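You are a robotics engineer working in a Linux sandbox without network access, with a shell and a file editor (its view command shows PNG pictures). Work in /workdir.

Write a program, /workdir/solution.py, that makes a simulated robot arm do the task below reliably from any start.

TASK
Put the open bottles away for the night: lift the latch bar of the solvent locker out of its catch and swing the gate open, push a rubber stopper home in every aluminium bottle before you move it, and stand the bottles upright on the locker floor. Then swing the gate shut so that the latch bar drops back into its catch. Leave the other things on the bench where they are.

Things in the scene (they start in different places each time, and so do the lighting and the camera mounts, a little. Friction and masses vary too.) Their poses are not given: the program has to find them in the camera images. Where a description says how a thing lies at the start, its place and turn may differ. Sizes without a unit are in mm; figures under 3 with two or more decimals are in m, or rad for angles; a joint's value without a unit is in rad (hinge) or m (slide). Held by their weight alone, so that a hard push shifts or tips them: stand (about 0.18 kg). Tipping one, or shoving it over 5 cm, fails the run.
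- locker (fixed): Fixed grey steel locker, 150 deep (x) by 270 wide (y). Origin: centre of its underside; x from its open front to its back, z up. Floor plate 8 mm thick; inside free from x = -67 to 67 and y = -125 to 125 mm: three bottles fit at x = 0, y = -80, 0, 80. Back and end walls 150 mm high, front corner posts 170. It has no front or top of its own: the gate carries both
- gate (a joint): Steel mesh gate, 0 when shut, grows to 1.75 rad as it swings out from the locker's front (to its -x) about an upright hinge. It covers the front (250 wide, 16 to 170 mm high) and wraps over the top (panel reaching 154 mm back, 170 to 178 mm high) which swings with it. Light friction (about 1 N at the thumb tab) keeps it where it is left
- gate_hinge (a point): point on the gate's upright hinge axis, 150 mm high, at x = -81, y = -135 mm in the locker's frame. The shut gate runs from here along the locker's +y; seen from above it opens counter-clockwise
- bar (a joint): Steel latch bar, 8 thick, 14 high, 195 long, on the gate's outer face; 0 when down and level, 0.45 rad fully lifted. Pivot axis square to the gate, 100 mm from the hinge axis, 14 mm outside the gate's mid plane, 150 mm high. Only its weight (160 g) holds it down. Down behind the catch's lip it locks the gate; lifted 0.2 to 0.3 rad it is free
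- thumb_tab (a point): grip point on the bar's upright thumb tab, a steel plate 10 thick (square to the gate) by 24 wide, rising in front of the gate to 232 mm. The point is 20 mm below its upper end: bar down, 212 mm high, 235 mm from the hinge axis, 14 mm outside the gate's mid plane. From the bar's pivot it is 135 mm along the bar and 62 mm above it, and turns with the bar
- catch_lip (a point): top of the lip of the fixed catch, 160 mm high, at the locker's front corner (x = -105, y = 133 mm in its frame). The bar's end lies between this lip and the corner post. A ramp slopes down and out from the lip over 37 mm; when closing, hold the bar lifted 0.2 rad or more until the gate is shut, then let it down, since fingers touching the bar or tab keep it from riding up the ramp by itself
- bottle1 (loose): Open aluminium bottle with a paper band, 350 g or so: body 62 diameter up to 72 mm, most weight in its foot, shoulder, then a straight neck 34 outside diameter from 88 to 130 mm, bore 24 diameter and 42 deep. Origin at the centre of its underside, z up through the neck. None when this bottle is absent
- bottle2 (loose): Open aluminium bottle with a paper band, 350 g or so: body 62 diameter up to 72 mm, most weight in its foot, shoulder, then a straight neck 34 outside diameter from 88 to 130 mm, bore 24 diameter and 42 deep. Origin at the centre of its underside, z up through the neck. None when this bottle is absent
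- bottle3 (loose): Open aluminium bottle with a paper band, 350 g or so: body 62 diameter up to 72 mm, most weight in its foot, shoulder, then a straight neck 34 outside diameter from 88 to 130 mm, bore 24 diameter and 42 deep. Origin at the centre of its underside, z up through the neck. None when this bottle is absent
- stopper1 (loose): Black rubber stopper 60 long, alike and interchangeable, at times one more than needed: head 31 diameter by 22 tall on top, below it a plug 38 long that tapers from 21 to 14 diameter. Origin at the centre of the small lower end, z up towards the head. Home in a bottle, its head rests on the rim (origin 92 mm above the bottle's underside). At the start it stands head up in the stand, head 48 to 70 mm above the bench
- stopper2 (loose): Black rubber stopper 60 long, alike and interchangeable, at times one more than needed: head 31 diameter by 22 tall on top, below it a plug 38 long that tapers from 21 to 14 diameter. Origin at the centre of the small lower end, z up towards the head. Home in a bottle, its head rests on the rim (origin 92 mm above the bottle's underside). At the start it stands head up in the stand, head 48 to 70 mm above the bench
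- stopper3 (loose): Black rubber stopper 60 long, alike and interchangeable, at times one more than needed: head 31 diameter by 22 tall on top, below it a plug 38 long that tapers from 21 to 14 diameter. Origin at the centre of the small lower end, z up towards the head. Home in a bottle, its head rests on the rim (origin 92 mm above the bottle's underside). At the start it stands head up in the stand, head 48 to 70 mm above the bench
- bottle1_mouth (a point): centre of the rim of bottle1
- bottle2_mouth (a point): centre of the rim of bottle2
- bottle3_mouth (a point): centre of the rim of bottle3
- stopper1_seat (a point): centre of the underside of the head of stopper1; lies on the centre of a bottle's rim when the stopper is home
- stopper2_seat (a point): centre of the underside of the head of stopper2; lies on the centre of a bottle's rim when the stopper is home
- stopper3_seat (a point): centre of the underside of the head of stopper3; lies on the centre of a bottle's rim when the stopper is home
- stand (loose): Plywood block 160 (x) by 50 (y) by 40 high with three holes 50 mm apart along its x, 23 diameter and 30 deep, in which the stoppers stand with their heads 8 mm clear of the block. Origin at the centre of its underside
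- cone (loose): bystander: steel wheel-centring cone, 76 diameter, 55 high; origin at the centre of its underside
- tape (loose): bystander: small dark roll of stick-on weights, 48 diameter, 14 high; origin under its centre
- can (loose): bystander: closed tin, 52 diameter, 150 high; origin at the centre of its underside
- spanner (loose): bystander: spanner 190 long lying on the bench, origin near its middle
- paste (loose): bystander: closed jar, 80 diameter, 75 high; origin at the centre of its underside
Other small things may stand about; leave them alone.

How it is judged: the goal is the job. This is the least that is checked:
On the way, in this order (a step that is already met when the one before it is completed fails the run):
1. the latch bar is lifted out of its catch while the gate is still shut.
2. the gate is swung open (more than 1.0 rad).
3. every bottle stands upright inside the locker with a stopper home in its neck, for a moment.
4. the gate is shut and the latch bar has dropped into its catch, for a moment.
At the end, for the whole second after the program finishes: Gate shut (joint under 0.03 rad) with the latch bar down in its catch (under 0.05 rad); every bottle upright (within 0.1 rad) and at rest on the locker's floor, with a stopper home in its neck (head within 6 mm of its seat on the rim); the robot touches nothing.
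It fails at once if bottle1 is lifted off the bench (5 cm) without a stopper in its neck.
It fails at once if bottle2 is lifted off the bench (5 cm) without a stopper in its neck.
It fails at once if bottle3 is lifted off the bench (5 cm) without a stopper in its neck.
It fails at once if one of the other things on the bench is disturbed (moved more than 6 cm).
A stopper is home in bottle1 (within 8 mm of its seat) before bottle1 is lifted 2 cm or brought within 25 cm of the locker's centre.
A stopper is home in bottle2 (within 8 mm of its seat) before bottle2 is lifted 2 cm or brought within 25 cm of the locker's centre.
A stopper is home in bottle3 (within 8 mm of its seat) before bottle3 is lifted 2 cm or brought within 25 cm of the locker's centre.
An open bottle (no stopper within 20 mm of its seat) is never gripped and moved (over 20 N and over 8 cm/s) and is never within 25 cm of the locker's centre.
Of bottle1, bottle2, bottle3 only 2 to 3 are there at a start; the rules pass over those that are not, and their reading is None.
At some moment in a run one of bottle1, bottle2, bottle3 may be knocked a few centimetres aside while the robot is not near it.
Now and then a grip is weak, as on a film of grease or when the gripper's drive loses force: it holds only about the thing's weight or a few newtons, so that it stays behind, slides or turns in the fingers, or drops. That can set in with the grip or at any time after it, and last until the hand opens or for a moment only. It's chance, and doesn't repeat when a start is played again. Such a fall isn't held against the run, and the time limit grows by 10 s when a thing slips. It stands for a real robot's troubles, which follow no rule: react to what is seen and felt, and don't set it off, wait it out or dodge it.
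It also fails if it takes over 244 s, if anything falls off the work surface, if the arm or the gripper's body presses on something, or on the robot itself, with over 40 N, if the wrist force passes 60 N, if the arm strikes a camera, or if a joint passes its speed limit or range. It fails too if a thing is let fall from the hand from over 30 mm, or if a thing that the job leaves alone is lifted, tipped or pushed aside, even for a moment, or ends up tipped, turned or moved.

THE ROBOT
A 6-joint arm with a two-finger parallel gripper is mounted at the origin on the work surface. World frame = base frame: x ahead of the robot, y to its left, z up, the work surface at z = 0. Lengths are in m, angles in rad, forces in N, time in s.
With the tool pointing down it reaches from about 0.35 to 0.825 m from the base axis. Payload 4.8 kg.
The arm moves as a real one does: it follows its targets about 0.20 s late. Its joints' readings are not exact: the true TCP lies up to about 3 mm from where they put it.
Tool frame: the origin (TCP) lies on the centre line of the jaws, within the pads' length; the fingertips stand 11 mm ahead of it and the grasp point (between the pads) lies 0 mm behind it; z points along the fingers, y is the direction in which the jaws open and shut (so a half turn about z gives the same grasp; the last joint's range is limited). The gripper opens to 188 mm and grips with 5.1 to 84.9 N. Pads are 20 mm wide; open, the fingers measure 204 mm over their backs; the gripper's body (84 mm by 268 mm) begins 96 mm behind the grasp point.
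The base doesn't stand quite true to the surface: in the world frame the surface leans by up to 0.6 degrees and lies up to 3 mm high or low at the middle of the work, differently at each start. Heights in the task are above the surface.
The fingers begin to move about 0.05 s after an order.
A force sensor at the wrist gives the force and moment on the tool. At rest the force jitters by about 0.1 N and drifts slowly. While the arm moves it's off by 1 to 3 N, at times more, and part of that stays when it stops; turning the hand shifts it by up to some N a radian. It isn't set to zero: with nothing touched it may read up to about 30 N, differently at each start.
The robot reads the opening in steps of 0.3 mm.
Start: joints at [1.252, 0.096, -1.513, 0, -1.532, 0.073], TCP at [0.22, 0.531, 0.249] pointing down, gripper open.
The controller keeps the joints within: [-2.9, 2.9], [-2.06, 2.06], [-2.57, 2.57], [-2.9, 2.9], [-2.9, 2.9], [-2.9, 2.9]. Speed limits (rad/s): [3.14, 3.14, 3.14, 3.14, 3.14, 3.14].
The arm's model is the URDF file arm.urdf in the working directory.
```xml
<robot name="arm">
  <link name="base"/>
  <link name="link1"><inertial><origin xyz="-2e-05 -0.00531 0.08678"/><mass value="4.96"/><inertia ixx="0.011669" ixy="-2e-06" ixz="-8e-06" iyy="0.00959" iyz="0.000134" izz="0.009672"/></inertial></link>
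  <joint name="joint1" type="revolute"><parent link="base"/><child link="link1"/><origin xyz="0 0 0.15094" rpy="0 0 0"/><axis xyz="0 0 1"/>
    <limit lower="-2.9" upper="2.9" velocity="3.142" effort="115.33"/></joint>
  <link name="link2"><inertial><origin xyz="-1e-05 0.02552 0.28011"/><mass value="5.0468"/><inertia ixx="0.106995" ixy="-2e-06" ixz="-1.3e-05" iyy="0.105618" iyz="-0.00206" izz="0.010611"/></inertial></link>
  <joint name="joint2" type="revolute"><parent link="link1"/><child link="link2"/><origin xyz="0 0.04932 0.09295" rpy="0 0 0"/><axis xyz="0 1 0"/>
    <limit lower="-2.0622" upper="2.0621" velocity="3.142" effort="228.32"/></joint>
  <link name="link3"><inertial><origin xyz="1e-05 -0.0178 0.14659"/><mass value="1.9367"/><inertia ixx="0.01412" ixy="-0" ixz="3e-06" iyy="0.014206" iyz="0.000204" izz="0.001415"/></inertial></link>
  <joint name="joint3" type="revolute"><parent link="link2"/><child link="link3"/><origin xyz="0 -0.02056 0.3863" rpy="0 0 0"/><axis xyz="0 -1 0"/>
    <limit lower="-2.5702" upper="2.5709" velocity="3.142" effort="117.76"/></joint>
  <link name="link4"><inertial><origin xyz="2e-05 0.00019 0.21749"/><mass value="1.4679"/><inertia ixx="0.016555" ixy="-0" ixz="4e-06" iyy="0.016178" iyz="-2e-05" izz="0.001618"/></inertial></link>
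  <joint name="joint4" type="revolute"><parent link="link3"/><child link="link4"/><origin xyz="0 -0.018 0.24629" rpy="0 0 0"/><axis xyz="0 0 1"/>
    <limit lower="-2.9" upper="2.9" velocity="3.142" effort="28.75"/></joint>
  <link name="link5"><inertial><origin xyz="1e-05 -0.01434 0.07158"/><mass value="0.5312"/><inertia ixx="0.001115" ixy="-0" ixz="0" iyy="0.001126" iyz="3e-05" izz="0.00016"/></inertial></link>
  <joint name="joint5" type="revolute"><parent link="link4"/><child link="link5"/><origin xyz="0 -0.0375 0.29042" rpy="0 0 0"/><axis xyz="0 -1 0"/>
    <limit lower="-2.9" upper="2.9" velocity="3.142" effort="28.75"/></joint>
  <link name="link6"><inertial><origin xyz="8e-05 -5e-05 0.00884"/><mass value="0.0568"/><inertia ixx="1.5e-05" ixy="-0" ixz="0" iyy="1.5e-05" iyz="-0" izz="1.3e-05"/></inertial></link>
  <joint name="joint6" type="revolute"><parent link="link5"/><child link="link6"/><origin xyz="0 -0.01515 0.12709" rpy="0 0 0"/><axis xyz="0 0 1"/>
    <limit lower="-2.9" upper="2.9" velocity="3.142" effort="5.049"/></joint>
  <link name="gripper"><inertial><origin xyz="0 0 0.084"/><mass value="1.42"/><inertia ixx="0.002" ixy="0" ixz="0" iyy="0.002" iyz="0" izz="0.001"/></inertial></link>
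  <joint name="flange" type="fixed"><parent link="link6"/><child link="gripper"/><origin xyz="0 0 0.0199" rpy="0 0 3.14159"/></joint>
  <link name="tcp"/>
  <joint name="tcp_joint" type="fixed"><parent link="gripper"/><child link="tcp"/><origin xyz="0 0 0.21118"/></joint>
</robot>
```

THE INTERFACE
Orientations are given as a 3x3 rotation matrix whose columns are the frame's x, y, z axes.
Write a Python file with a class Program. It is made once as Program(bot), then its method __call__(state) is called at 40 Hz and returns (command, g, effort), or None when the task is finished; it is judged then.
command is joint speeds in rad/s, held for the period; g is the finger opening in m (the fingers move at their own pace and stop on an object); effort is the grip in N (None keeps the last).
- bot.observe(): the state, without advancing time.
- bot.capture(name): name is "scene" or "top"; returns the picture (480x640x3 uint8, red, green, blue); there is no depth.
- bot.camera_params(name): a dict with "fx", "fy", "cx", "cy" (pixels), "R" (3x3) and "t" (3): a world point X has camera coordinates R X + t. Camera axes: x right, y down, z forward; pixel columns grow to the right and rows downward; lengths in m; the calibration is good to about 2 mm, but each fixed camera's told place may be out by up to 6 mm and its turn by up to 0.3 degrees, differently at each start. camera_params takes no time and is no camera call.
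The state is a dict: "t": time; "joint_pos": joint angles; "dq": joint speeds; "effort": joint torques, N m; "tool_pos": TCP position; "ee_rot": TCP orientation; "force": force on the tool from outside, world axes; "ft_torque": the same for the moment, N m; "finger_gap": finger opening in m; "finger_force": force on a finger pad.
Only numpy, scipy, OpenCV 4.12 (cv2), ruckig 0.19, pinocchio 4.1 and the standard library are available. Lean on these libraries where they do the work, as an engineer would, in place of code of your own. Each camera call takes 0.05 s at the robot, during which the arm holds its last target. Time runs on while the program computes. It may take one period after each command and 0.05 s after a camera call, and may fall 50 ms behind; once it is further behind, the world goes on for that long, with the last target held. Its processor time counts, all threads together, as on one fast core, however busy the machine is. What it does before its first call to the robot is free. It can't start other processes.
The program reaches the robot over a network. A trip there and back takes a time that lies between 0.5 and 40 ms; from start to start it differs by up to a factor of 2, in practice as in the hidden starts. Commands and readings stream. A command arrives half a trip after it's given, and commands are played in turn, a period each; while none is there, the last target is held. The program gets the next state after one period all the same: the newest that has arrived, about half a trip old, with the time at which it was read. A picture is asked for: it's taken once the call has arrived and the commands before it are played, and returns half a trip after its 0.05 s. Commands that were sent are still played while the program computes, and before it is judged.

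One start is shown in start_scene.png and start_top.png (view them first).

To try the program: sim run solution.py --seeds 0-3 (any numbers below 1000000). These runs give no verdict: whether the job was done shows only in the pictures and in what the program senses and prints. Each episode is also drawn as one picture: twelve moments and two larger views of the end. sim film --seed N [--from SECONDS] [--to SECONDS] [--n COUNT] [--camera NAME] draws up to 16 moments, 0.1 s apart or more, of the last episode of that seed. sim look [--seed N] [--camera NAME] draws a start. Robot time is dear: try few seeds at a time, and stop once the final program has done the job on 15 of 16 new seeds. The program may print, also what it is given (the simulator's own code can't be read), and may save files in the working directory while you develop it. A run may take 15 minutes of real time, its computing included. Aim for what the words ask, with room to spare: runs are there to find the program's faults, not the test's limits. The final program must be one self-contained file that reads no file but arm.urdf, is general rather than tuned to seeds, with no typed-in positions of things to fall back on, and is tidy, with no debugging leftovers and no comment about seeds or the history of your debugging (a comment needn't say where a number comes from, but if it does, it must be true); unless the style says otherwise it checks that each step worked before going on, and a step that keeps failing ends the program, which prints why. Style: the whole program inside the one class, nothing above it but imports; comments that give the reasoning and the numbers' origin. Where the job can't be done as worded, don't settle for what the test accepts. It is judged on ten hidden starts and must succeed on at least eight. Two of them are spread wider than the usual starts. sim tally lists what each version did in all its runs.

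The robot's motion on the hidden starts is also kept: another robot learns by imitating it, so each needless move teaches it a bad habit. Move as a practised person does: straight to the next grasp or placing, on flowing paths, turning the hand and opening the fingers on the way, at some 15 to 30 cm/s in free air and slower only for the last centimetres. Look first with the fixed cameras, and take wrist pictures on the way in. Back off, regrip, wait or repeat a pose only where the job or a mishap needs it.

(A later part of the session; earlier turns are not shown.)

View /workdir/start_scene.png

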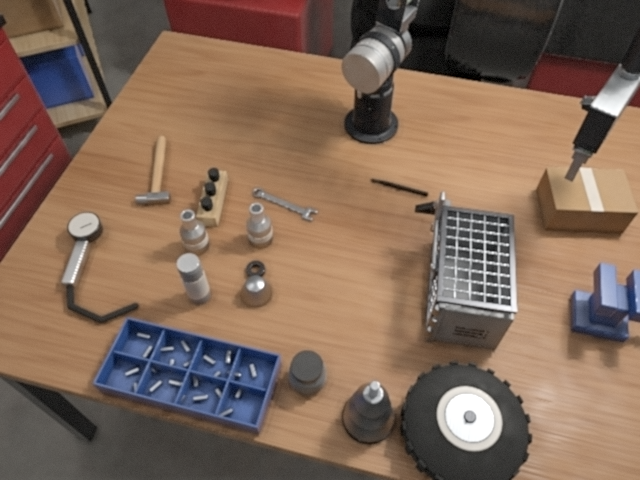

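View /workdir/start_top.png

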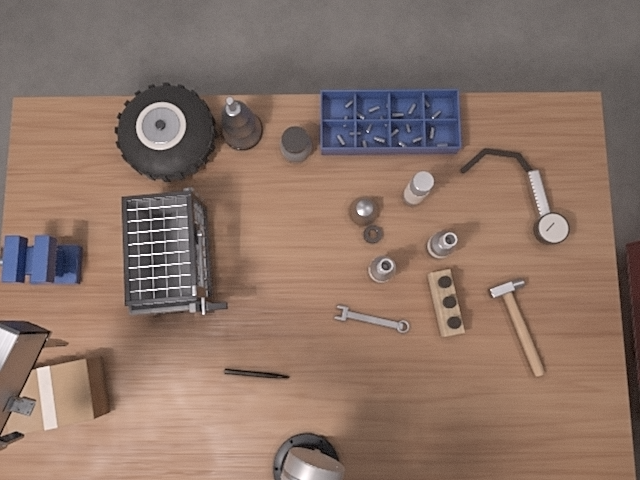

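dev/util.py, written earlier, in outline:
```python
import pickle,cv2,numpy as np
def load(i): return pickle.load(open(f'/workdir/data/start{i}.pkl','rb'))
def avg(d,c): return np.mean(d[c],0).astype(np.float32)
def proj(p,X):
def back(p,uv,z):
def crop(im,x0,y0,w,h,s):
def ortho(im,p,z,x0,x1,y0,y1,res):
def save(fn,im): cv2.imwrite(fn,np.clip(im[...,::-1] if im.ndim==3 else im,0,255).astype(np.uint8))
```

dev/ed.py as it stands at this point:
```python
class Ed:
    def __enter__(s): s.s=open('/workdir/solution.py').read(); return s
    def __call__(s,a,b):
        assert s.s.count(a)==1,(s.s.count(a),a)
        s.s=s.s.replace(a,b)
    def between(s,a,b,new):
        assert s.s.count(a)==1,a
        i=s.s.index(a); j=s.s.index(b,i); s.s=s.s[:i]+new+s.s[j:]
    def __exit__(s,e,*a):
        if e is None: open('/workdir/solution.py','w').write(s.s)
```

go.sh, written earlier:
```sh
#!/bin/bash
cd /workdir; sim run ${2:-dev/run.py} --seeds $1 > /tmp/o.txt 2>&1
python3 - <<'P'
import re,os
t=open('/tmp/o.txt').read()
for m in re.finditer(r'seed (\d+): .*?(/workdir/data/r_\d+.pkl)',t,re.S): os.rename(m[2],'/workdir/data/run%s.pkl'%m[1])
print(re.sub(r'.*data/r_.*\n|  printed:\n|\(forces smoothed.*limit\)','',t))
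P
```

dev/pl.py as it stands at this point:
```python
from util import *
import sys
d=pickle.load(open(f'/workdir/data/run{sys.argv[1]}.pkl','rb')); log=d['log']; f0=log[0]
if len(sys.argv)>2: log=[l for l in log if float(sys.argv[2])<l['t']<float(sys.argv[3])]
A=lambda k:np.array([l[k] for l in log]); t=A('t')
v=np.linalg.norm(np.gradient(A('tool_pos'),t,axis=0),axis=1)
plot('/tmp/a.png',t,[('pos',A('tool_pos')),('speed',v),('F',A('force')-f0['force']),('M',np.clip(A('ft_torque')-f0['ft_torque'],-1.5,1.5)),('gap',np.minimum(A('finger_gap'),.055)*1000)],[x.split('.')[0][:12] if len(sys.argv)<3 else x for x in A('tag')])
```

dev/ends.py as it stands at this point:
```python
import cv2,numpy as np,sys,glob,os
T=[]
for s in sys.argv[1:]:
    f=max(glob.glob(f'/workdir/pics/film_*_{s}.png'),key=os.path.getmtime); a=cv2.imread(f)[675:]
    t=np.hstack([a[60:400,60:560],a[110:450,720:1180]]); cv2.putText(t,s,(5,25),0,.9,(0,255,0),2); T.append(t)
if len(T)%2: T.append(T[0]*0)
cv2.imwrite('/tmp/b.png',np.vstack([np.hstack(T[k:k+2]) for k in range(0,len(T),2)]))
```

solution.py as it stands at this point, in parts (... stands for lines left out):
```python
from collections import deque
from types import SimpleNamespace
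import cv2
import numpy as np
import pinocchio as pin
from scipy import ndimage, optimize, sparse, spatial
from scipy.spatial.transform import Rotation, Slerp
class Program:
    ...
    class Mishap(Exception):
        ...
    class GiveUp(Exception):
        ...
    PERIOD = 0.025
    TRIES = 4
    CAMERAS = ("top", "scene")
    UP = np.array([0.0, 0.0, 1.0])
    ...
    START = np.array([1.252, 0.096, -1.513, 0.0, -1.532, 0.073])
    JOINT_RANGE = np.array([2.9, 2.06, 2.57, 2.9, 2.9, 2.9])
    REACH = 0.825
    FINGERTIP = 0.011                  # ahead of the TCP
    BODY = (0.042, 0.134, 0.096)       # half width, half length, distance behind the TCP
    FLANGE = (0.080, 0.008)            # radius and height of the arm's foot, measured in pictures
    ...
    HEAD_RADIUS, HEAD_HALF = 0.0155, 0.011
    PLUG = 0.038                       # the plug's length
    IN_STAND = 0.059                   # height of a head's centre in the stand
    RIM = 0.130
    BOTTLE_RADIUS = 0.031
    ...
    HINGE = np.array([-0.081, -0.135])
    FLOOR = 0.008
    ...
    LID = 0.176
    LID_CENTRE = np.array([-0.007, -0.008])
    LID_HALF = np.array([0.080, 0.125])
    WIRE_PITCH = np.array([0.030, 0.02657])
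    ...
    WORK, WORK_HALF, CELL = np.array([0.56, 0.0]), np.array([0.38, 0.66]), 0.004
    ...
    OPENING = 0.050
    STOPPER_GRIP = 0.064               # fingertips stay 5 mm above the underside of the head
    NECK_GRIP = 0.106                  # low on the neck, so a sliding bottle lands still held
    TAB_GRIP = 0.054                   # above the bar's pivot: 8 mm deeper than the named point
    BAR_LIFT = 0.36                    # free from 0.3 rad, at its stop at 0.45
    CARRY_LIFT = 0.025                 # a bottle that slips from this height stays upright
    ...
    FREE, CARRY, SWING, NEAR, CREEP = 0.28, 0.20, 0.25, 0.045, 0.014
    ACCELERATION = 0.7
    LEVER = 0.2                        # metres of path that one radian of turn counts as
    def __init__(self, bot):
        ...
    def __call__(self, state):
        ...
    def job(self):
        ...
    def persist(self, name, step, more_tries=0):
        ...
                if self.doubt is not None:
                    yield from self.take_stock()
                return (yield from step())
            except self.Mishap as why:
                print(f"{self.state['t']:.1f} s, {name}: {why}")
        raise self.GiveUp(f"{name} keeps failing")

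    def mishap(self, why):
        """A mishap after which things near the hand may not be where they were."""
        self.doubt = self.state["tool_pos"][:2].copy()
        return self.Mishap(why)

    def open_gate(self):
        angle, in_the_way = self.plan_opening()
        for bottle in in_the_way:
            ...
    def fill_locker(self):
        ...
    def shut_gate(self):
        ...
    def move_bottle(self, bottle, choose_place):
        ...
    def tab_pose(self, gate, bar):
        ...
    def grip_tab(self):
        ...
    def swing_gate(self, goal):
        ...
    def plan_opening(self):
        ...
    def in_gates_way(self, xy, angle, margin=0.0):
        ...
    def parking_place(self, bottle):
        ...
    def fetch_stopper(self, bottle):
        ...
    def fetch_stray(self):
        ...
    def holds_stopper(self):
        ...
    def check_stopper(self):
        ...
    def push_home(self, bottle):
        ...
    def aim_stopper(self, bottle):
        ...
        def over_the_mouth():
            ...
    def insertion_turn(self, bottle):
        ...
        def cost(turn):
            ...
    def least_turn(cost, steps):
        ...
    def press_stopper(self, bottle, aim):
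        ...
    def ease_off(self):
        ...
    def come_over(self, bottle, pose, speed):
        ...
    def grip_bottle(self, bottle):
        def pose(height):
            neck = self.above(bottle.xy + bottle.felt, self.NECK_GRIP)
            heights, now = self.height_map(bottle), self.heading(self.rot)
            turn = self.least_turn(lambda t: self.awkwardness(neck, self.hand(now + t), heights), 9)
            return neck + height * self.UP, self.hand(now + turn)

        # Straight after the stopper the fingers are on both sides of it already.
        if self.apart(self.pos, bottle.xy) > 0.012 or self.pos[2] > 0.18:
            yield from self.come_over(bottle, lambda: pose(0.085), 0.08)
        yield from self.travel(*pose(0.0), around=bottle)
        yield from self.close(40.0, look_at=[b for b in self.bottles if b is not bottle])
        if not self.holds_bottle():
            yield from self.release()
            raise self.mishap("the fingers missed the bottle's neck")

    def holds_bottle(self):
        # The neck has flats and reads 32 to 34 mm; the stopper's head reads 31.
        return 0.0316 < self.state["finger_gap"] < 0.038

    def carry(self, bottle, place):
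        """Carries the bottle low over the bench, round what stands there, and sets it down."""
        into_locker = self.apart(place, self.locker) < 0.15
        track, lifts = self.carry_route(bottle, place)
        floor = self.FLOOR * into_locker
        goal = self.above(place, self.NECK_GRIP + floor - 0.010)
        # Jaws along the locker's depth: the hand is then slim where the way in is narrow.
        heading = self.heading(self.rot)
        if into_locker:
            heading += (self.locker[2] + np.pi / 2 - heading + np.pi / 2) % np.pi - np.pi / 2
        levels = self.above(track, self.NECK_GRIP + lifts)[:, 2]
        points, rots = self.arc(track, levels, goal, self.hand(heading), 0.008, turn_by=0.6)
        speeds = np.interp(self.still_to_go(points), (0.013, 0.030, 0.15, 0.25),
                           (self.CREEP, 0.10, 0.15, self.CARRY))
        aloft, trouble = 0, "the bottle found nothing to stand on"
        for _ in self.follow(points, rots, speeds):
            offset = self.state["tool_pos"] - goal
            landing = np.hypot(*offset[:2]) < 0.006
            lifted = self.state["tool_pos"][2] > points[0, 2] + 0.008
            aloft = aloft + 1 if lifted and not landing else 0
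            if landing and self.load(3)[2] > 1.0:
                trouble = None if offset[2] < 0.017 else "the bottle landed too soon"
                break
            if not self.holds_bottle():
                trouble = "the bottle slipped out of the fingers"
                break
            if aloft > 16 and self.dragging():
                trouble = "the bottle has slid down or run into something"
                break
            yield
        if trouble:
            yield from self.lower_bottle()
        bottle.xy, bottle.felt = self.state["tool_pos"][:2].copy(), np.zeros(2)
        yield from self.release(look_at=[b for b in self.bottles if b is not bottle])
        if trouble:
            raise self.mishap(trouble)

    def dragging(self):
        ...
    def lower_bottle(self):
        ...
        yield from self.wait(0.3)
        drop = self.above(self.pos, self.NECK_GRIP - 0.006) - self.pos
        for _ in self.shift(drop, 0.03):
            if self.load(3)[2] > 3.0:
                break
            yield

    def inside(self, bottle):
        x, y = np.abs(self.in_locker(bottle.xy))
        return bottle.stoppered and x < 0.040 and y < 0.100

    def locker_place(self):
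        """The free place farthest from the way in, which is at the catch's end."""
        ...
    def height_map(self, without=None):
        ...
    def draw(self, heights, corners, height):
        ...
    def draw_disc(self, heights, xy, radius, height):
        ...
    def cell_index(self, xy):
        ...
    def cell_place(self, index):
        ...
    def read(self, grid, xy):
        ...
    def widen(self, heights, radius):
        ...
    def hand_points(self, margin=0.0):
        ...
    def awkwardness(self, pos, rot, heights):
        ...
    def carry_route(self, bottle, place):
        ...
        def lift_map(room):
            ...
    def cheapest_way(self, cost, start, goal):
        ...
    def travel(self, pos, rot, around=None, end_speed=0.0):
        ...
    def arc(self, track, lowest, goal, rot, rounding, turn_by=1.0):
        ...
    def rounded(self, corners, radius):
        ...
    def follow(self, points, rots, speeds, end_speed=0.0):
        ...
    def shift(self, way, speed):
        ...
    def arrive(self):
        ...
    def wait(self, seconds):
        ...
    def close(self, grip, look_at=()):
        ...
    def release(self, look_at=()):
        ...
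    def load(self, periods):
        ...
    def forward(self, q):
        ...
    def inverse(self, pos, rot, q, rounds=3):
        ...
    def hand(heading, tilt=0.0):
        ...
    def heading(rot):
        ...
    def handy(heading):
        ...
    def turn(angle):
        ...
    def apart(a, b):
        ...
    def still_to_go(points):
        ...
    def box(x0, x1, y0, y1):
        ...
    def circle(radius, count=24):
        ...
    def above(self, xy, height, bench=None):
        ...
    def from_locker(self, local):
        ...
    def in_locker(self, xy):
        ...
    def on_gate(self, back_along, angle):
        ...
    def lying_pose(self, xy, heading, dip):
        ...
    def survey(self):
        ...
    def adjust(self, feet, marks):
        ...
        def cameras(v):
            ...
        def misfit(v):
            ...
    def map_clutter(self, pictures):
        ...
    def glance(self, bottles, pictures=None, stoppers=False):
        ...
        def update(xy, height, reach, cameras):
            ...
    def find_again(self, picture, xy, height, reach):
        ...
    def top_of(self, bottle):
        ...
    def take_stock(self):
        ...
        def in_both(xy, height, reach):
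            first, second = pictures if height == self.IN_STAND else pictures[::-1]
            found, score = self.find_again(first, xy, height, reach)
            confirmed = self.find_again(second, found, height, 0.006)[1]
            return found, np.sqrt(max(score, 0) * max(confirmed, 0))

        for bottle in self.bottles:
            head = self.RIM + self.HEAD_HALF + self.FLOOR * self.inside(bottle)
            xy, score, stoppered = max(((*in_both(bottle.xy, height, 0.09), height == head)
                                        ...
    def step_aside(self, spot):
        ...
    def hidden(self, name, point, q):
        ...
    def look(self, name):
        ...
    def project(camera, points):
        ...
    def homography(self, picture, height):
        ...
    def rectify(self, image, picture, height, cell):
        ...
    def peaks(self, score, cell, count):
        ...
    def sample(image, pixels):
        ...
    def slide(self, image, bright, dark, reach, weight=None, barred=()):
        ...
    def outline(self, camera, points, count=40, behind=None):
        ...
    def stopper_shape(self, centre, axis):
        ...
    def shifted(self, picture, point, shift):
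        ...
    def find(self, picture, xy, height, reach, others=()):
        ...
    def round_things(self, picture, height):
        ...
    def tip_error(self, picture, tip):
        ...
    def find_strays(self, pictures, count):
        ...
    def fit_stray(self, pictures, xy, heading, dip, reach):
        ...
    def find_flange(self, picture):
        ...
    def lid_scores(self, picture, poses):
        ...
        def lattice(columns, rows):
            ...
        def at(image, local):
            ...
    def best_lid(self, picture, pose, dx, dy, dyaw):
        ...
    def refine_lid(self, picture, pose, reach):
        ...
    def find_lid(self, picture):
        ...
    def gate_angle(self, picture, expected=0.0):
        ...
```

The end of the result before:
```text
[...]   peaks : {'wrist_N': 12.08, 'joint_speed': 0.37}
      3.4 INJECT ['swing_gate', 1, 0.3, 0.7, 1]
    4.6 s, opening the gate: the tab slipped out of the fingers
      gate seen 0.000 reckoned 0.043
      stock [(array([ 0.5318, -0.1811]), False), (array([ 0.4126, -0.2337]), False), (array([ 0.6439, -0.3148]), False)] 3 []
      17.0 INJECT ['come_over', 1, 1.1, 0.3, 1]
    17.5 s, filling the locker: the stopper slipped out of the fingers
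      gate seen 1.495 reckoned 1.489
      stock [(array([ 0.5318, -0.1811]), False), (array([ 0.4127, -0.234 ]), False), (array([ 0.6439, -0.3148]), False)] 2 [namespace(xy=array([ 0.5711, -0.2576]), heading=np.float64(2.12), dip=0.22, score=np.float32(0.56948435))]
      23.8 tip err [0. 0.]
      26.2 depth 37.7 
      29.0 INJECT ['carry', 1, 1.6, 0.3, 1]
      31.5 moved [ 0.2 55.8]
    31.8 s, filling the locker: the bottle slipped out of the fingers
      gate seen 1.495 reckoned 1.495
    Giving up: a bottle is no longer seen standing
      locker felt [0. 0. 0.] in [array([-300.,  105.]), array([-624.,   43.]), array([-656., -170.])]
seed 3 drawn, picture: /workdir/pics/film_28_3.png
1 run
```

```bash
cd /workdir/dev; python3 pl.py 3 27 32.5; cat > pv.py <<'E'
from util import *
import sys
d=pickle.load(open(f'/workdir/data/run{sys.argv[1]}.pkl','rb'))
if len(sys.argv)==2:
    for k,p in enumerate(d['pics']): print(k,p[0],round(p[2]['t'],1),p[1].split('.')[-4:-2])
else:
    T=[]
    for k in map(int,sys.argv[2:]):
        n,_,st,im=d['pics'][k]; t=crop(im,*( (90,130) if n=='top' else (140,110)),420,260,2.2); cv2.putText(t,f'{k} {st["t"]:.1f}',(5,25),0,.9,(0,255,0),2); T.append(t)
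    if len(T)%2: T.append(T[0]*0)
    cv2.imwrite('/tmp/b.png',np.vstack([np.hstack(T[k:k+2]) for k in range(0,len(T),2)]))
E
python3 pv.py 3 | tail -9; python3 pv.py 3 -5 -4 -3 -2
```

View /tmp/a.png

View /tmp/b.png

```text
8 scene 19.4 ['take_stock', 'take_stock']
9 scene 21.9 ['glance', 'update']
10 scene 23.9 ['aim_stopper', 'come_over']
11 scene 27.2 ['glance', 'update']
12 scene 31.6 ['glance', 'update']
13 top 31.6 ['glance', 'update']
14 top 34.1 ['take_stock', 'take_stock']
15 scene 34.2 ['take_stock', 'take_stock']
16 top 34.3 ['<module>', 'main']
```

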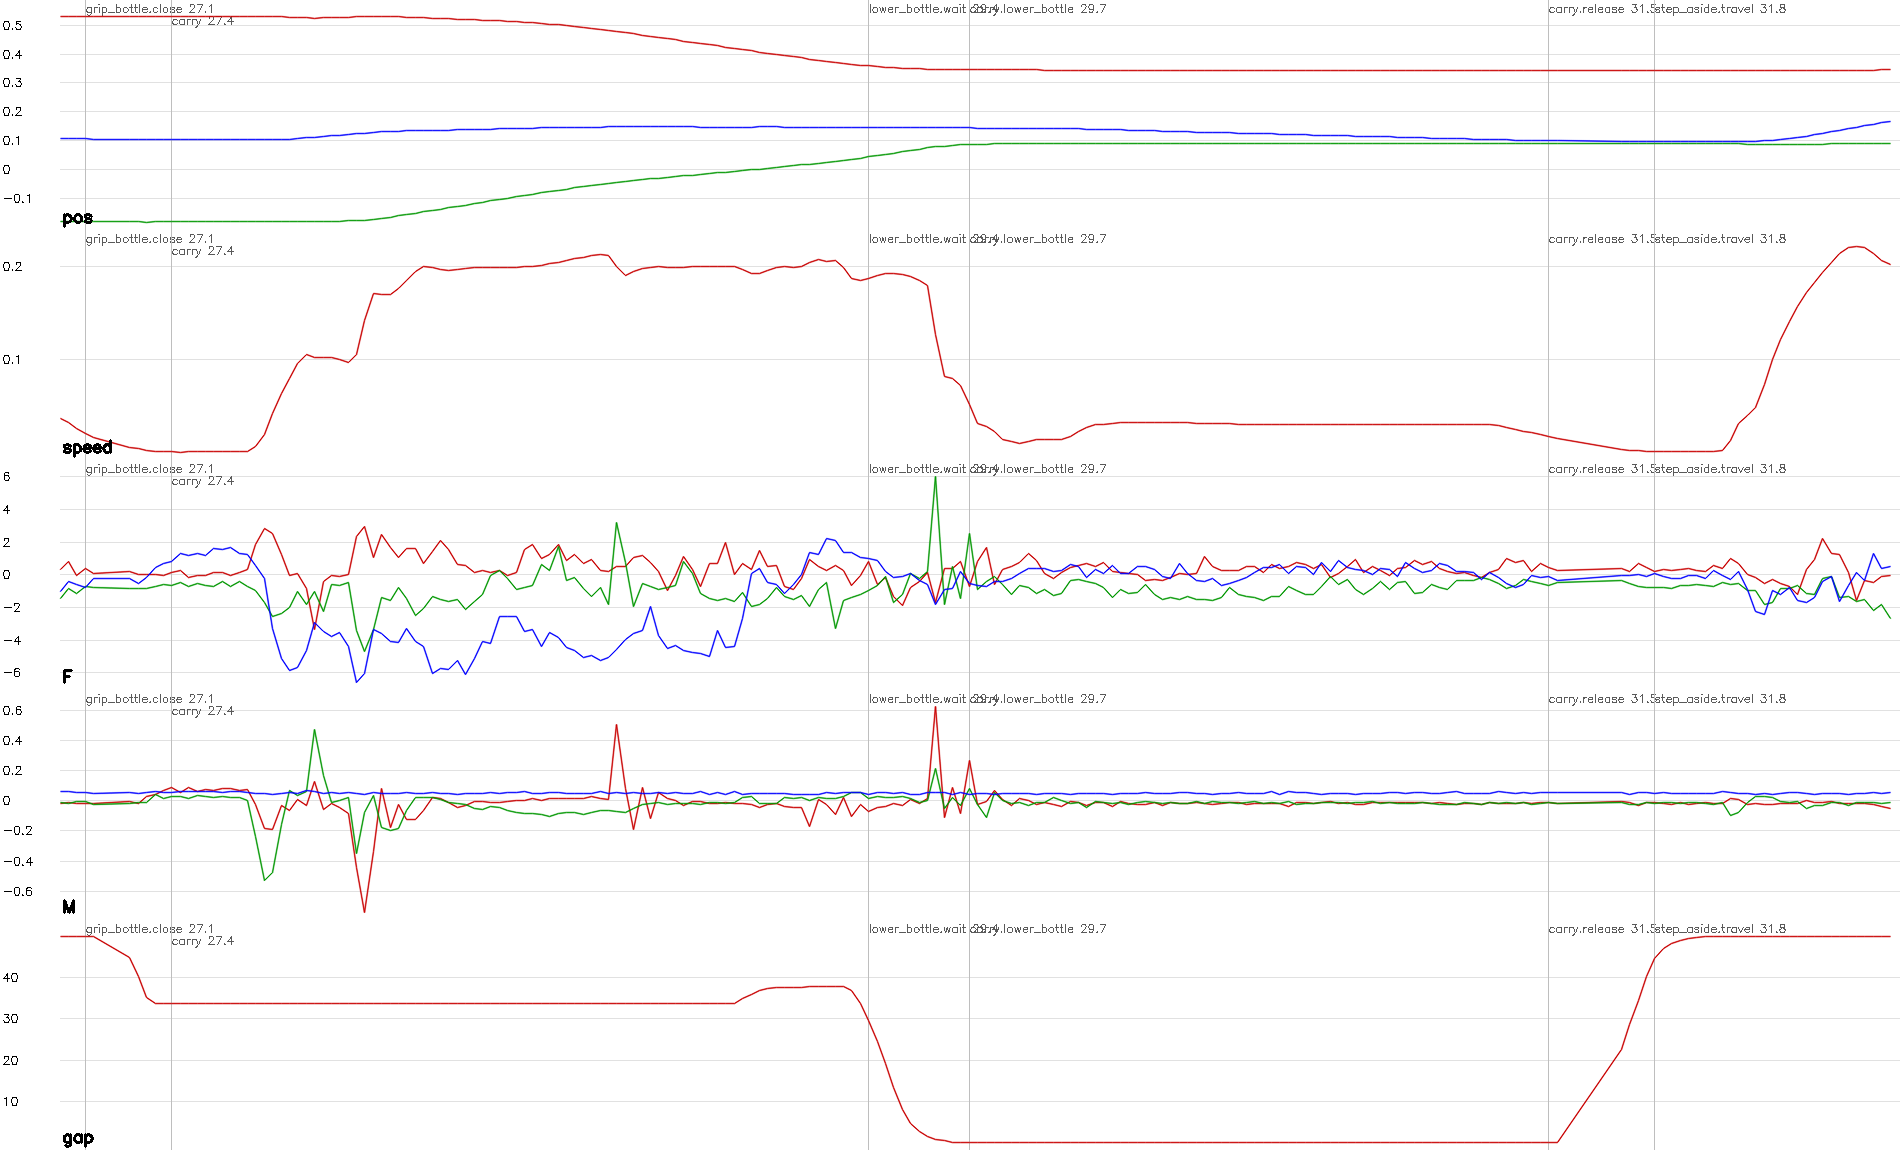

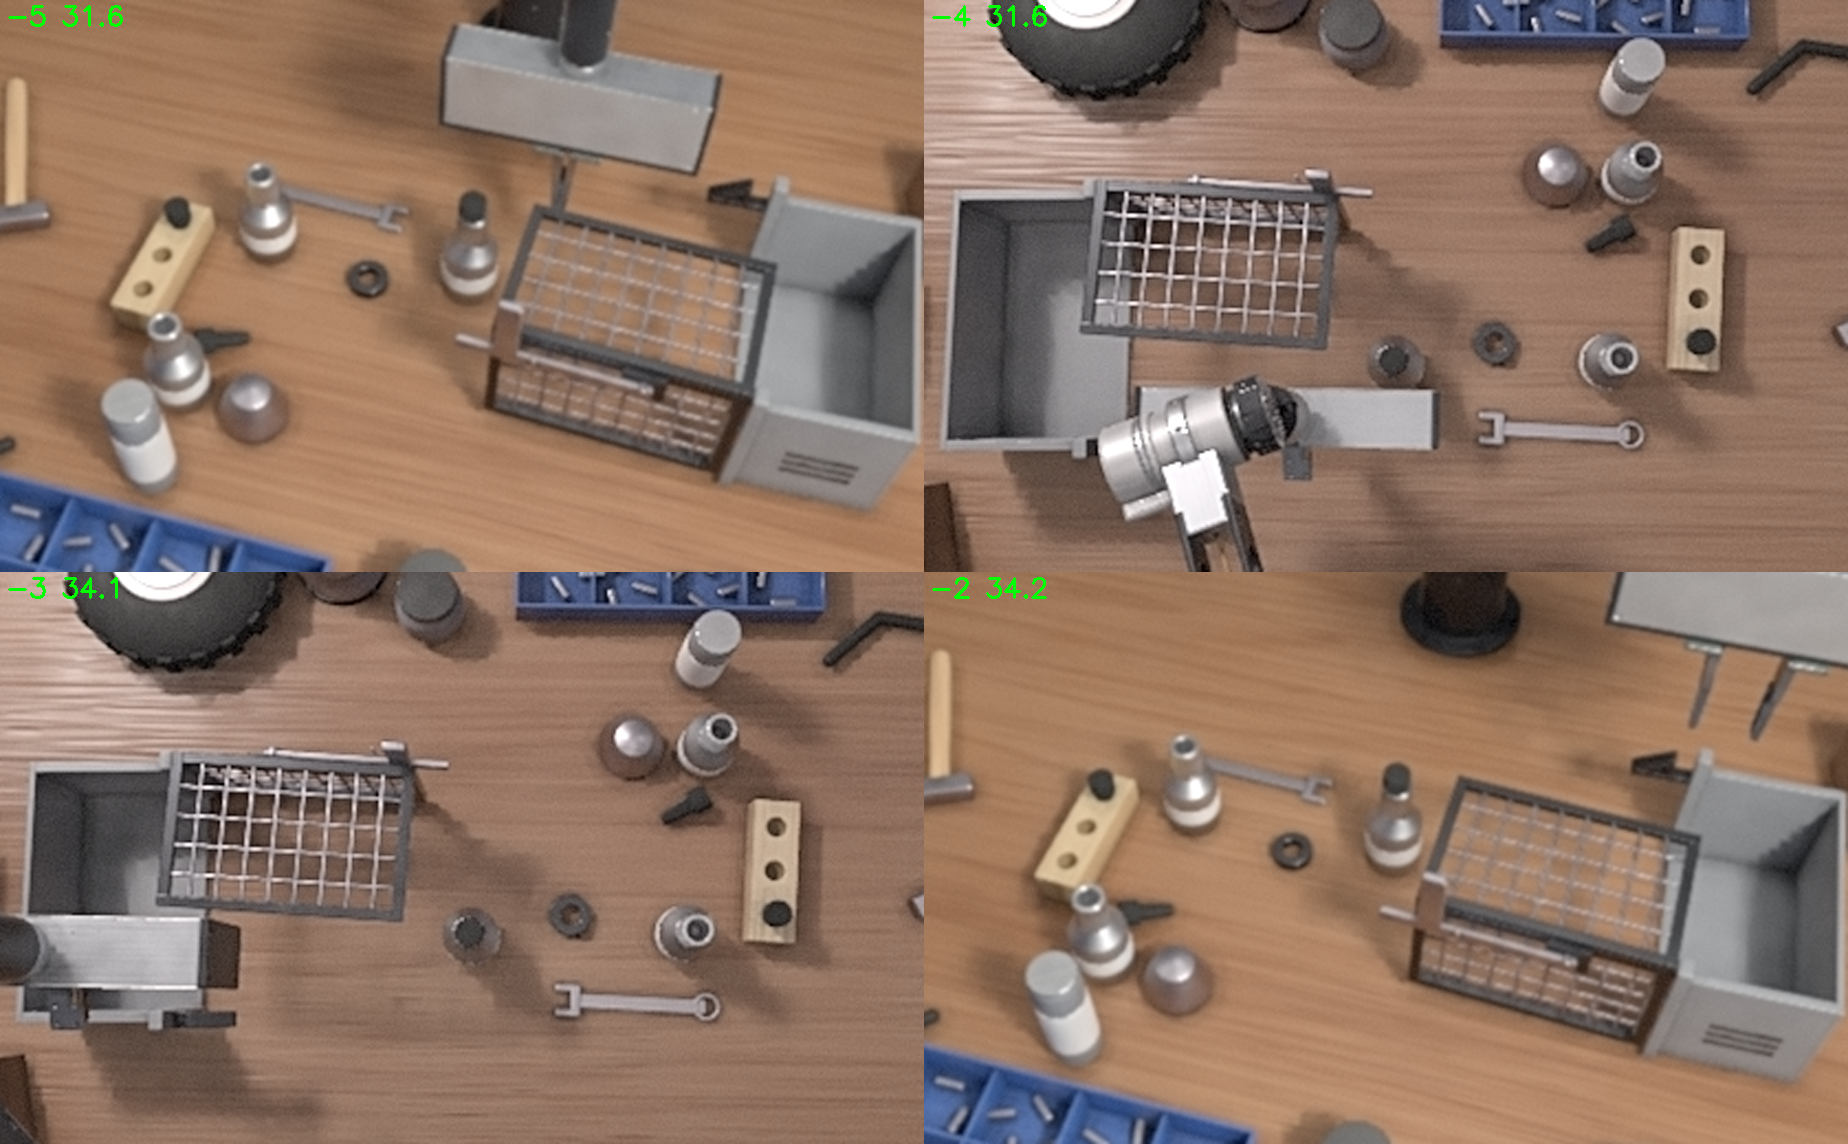

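```bash
cd /workdir/dev; cat > ws.py <<'E'
from util import *
import sys,itertools
for i in sys.argv[1:]:
    log=pickle.load(open(f'/workdir/data/run{i}.pkl','rb'))['log']; out=[]
    W=np.array([np.r_[l['force'],l['ft_torque']] for l in log]); tags=[l['tag'] for l in log]; k=0; zero=None
    for tag,g in itertools.groupby(tags):
        n=len(list(g))
        if tag=='grip_bottle.travel': zero=np.median(W[k+n-8:k+n],0)
        if tag=='carry':
            P=np.array([l['tool_pos'] for l in log[k:k+n]]); ok=np.flatnonzero((P[:,2]>P[0,2]+.008)&(np.linalg.norm((P-P[-1])[:,:2],axis=1)>.006))[10:]+k
            if len(ok): out.append([round(float(f([-np.median(W[j-m+1:j+1,2]-zero[2]) for j in ok])),1) for m,f in((6,min),(10,min),(16,min),(16,np.median))]+[round(max(np.hypot(*np.median(W[j-7:j+1]-zero,0)[3:5]) for j in ok).item(),2)])
        k+=n
    print(i,out)
E
python3 ws.py 1 2 6 7 8 9
```

```text
1 [[2.9, 3.1, 3.1, 4.1, 0.17], [3.4, 3.5, 3.9, 4.9, 0.22]]
2 [[2.7, 2.7, 3.0, 3.8, 0.18], [2.7, 3.0, 3.1, 3.9, 0.17], [2.0, 2.1, 2.3, 3.1, 0.28]]
6 [[1.7, 1.8, 1.8, 2.8, 0.09], [1.7, 2.0, 2.6, 3.1, 0.12], [2.2, 2.3, 2.3, 3.2, 0.19], [2.5, 2.5, 2.6, 3.5, 0.13]]
7 [[2.4, 2.7, 3.0, 4.3, 0.17], [1.0, 2.5, 2.7, 3.4, 0.1], [2.6, 3.5, 3.7, 4.7, 0.2]]
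8 [[2.3, 2.3, 2.5, 3.1, 0.03], [1.7, 1.7, 1.7, 2.6, 0.32], [2.6, 3.0, 3.2, 3.9, 0.12], [1.4, 1.8, 1.7, 3.4, 0.13]]
9 [[1.5, 2.0, 2.1, 2.7, 0.16], [0.8, 1.3, 1.4, 2.5, 0.08], [1.1, 1.5, 1.7, 2.4, 0.14]]
```

```bash
cd /workdir/dev; python3 - <<'E'
from ed import Ed
with Ed() as rep:
    rep.between("    def carry(self","    def inside(self",'''    def weight(self, periods):
        """What hangs on the hand: a bottle reads 2.4 to 5 N, and 1.3 at worst while moving."""
        return -self.load(periods)[2]

    def carry(self, bottle, place):
        """Takes the gripped bottle to a place and lets go of it there, or where it slips."""
        for _ in range(self.TRIES):
            trouble = yield from self.haul(bottle, place)
            if trouble is None:
                yield from self.ease_off()
                break
            # Weighing is surer at rest; after a false alarm, carry on.
            yield from self.wait(0.5)
            if not self.holds_bottle() or self.weight(6) < 1.5 or self.held_back():
                break
        if self.state["finger_gap"] > 0.02:
            if trouble:
                yield from self.lower_hand()
            bottle.xy = self.state["tool_pos"][:2].copy()
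        bottle.felt = np.zeros(2)
        if self.held is None:
            yield from self.release(look_at=[b for b in self.bottles if b is not bottle])
        if trouble:
            raise self.mishap(trouble, bottle.xy)

    def haul(self, bottle, place):
        """Carries the bottle low over the bench, round what stands there, and sets it down.
        Returns what went wrong, if anything."""
        into_locker = self.apart(place, self.locker) < 0.15
        track, lifts = self.carry_route(bottle, place)
        # The path ends 10 mm below the floor; the touch ends it before.
        goal = self.above(place, self.NECK_GRIP + self.FLOOR * into_locker - 0.010)
        # Jaws along the locker's depth: the hand is then slim where the way in is narrow.
        heading = self.heading(self.rot)
        if into_locker:
            heading += self.handy(self.locker[2] + np.pi / 2 - heading)
        levels = self.above(track, self.NECK_GRIP + lifts)[:, 2]
        points, rots = self.arc(track, levels, goal, self.hand(heading), 0.008, turn_by=0.6)
        speeds = np.interp(self.still_to_go(points), (0.013, 0.024, 0.05, 0.2),
                           (self.CREEP, self.NEAR, 0.14, self.CARRY))
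        aloft = 0
        for _ in self.follow(points, rots, speeds):
            tcp = self.state["tool_pos"]
            landing = self.apart(tcp, goal) < 0.006
            lifted = tcp[2] > self.above(tcp, self.NECK_GRIP + 0.008)[2]
            aloft = aloft + 1 if lifted and not landing else 0
            if self.weight(6) > 1.5:
                bottle.xy = tcp[:2].copy()
            if not self.holds_bottle():
                return "the bottle slipped out of the fingers"
            if landing and self.weight(3) < -1.0:
                return None if tcp[2] < goal[2] + 0.018 else "the bottle landed too soon"
            if aloft > 10 and (self.weight(10) < 0.8 or self.held_back()):
                return "the bottle has slid down or run into something"
            yield
        return "the bottle found nothing to stand on"

    def held_back(self):
        # The moment tells side forces better than the force does: 0.9 N m is about 3 N.
        return np.hypot(*self.load(8)[3:5]) > 0.9

    def lower_hand(self):
        """After a slip, lowers the hand until what it still holds stands on something."""
        for _ in self.shift(self.above(self.pos, self.NECK_GRIP - 0.006) - self.pos, 0.03):
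            if self.weight(3) < -3.0:
                return (yield from self.ease_off())
            yield
        if self.holds_stopper() and not self.holds_bottle():
            # The bottle has gone and left its stopper between the fingertips.
            self.held = SimpleNamespace(tilt=0.0, tip=(self.HEAD_HALF + self.PLUG) * self.UP)

''')
    rep('''    def mishap(self, why):
        """A mishap after which things near the hand may not be where they were."""
        self.doubt = self.state["tool_pos"][:2].copy()''','''    def mishap(self, why, place=None):
        """A mishap after which things near a place, or the hand, may not be as they were."""
        self.doubt = np.array(self.state["tool_pos"][:2] if place is None else place)''')
    rep("self.close(40.0,","self.close(22.0,")
    rep("in_both(bottle.xy, height, 0.09)","in_both(bottle.xy, height, 0.10)")
s=open('fault.py').read().replace("'carry'","'haul'"); open('fault.py','w').write(s)
E
echo '[["come_over",1,1.1,0.3],["haul",1,1.6,0.3],["haul",3,0.05,0.6],["swing_gate",2,1.6,0.5]]' > fault.json; python3 dry.py 8; ./go.sh 3 dev/fault.py
```

```text
Done: 3 bottles are stoppered and locked away.
8 T 60.5 vmax [0.77 0.71 0.88 0.31 0.59 1.24] qmax [1.25 0.51 2.12 0.1  1.86 1.66] err 0.0
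[('fetch_stopper.travel', 1.28), ('fetch_stopper.travel', 0.11)]
seed 3: ran (62.21 s, 3.43 s of it while the program computed)
  peaks : {'wrist_N': 43.21, 'joint_speed': 0.38}
      11.6 INJECT ['come_over', 1, 1.1, 0.3, 1]
    12.1 s, filling the locker: the stopper slipped out of the fingers
      gate seen 1.499 reckoned 1.490
      stock [(array([ 0.5318, -0.1811]), False), (array([ 0.4127, -0.234 ]), False), (array([ 0.6439, -0.3148]), False)] 2 [namespace(xy=array([ 0.5661, -0.2971]), heading=np.float64(3.42), dip=0.22, score=np.float32(0.7107908))]
      18.5 tip err [0. 0.]
      20.9 depth 37.7 
      23.7 INJECT ['haul', 1, 1.6, 0.3, 1]
    24.8 s, filling the locker: the bottle has slid down or run into something
      gate seen 1.502 reckoned 1.499
      stock [(array([0.4003, 0.0047]), np.True_), (array([ 0.4127, -0.234 ]), False), (array([ 0.6439, -0.3148]), False)] 1 [namespace(xy=array([ 0.5661, -0.2968]), heading=np.float64(3.42), dip=0.22, score=np.float32(0.6991135))]
      30.2 moved [ 0.  55.8]
      41.3 tip err [0. 0.]
      43.7 depth 37.9 
      45.0 INJECT ['haul', 3, 0.05, 0.6, 1]
    46.7 s, filling the locker: the bottle slipped out of the fingers
      gate seen 1.499 reckoned 1.502
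      stock [(array([0.5214, 0.4003]), np.False_), (array([ 0.408 , -0.2303]), np.True_), (array([ 0.6266, -0.2618]), False)] 0 []
      57.8 moved [21.2  0. ]
    57.9 s, filling the locker: the bottle has slid down or run into something
      gate seen 1.502 reckoned 1.499
      stock [(array([0.5468, 0.3942]), np.False_), (array([0.5209, 0.4005]), np.False_), (array([ 0.6266, -0.2618]), False)] 0 []
    Giving up: no stopper is left that the hand can get at
      locker felt [0. 0. 0.] in [array([   1., -103.]), array([  8., -77.]), array([-656., -170.])]
seed 3 drawn, picture: /workdir/pics/film_29_3.png
1 run
```

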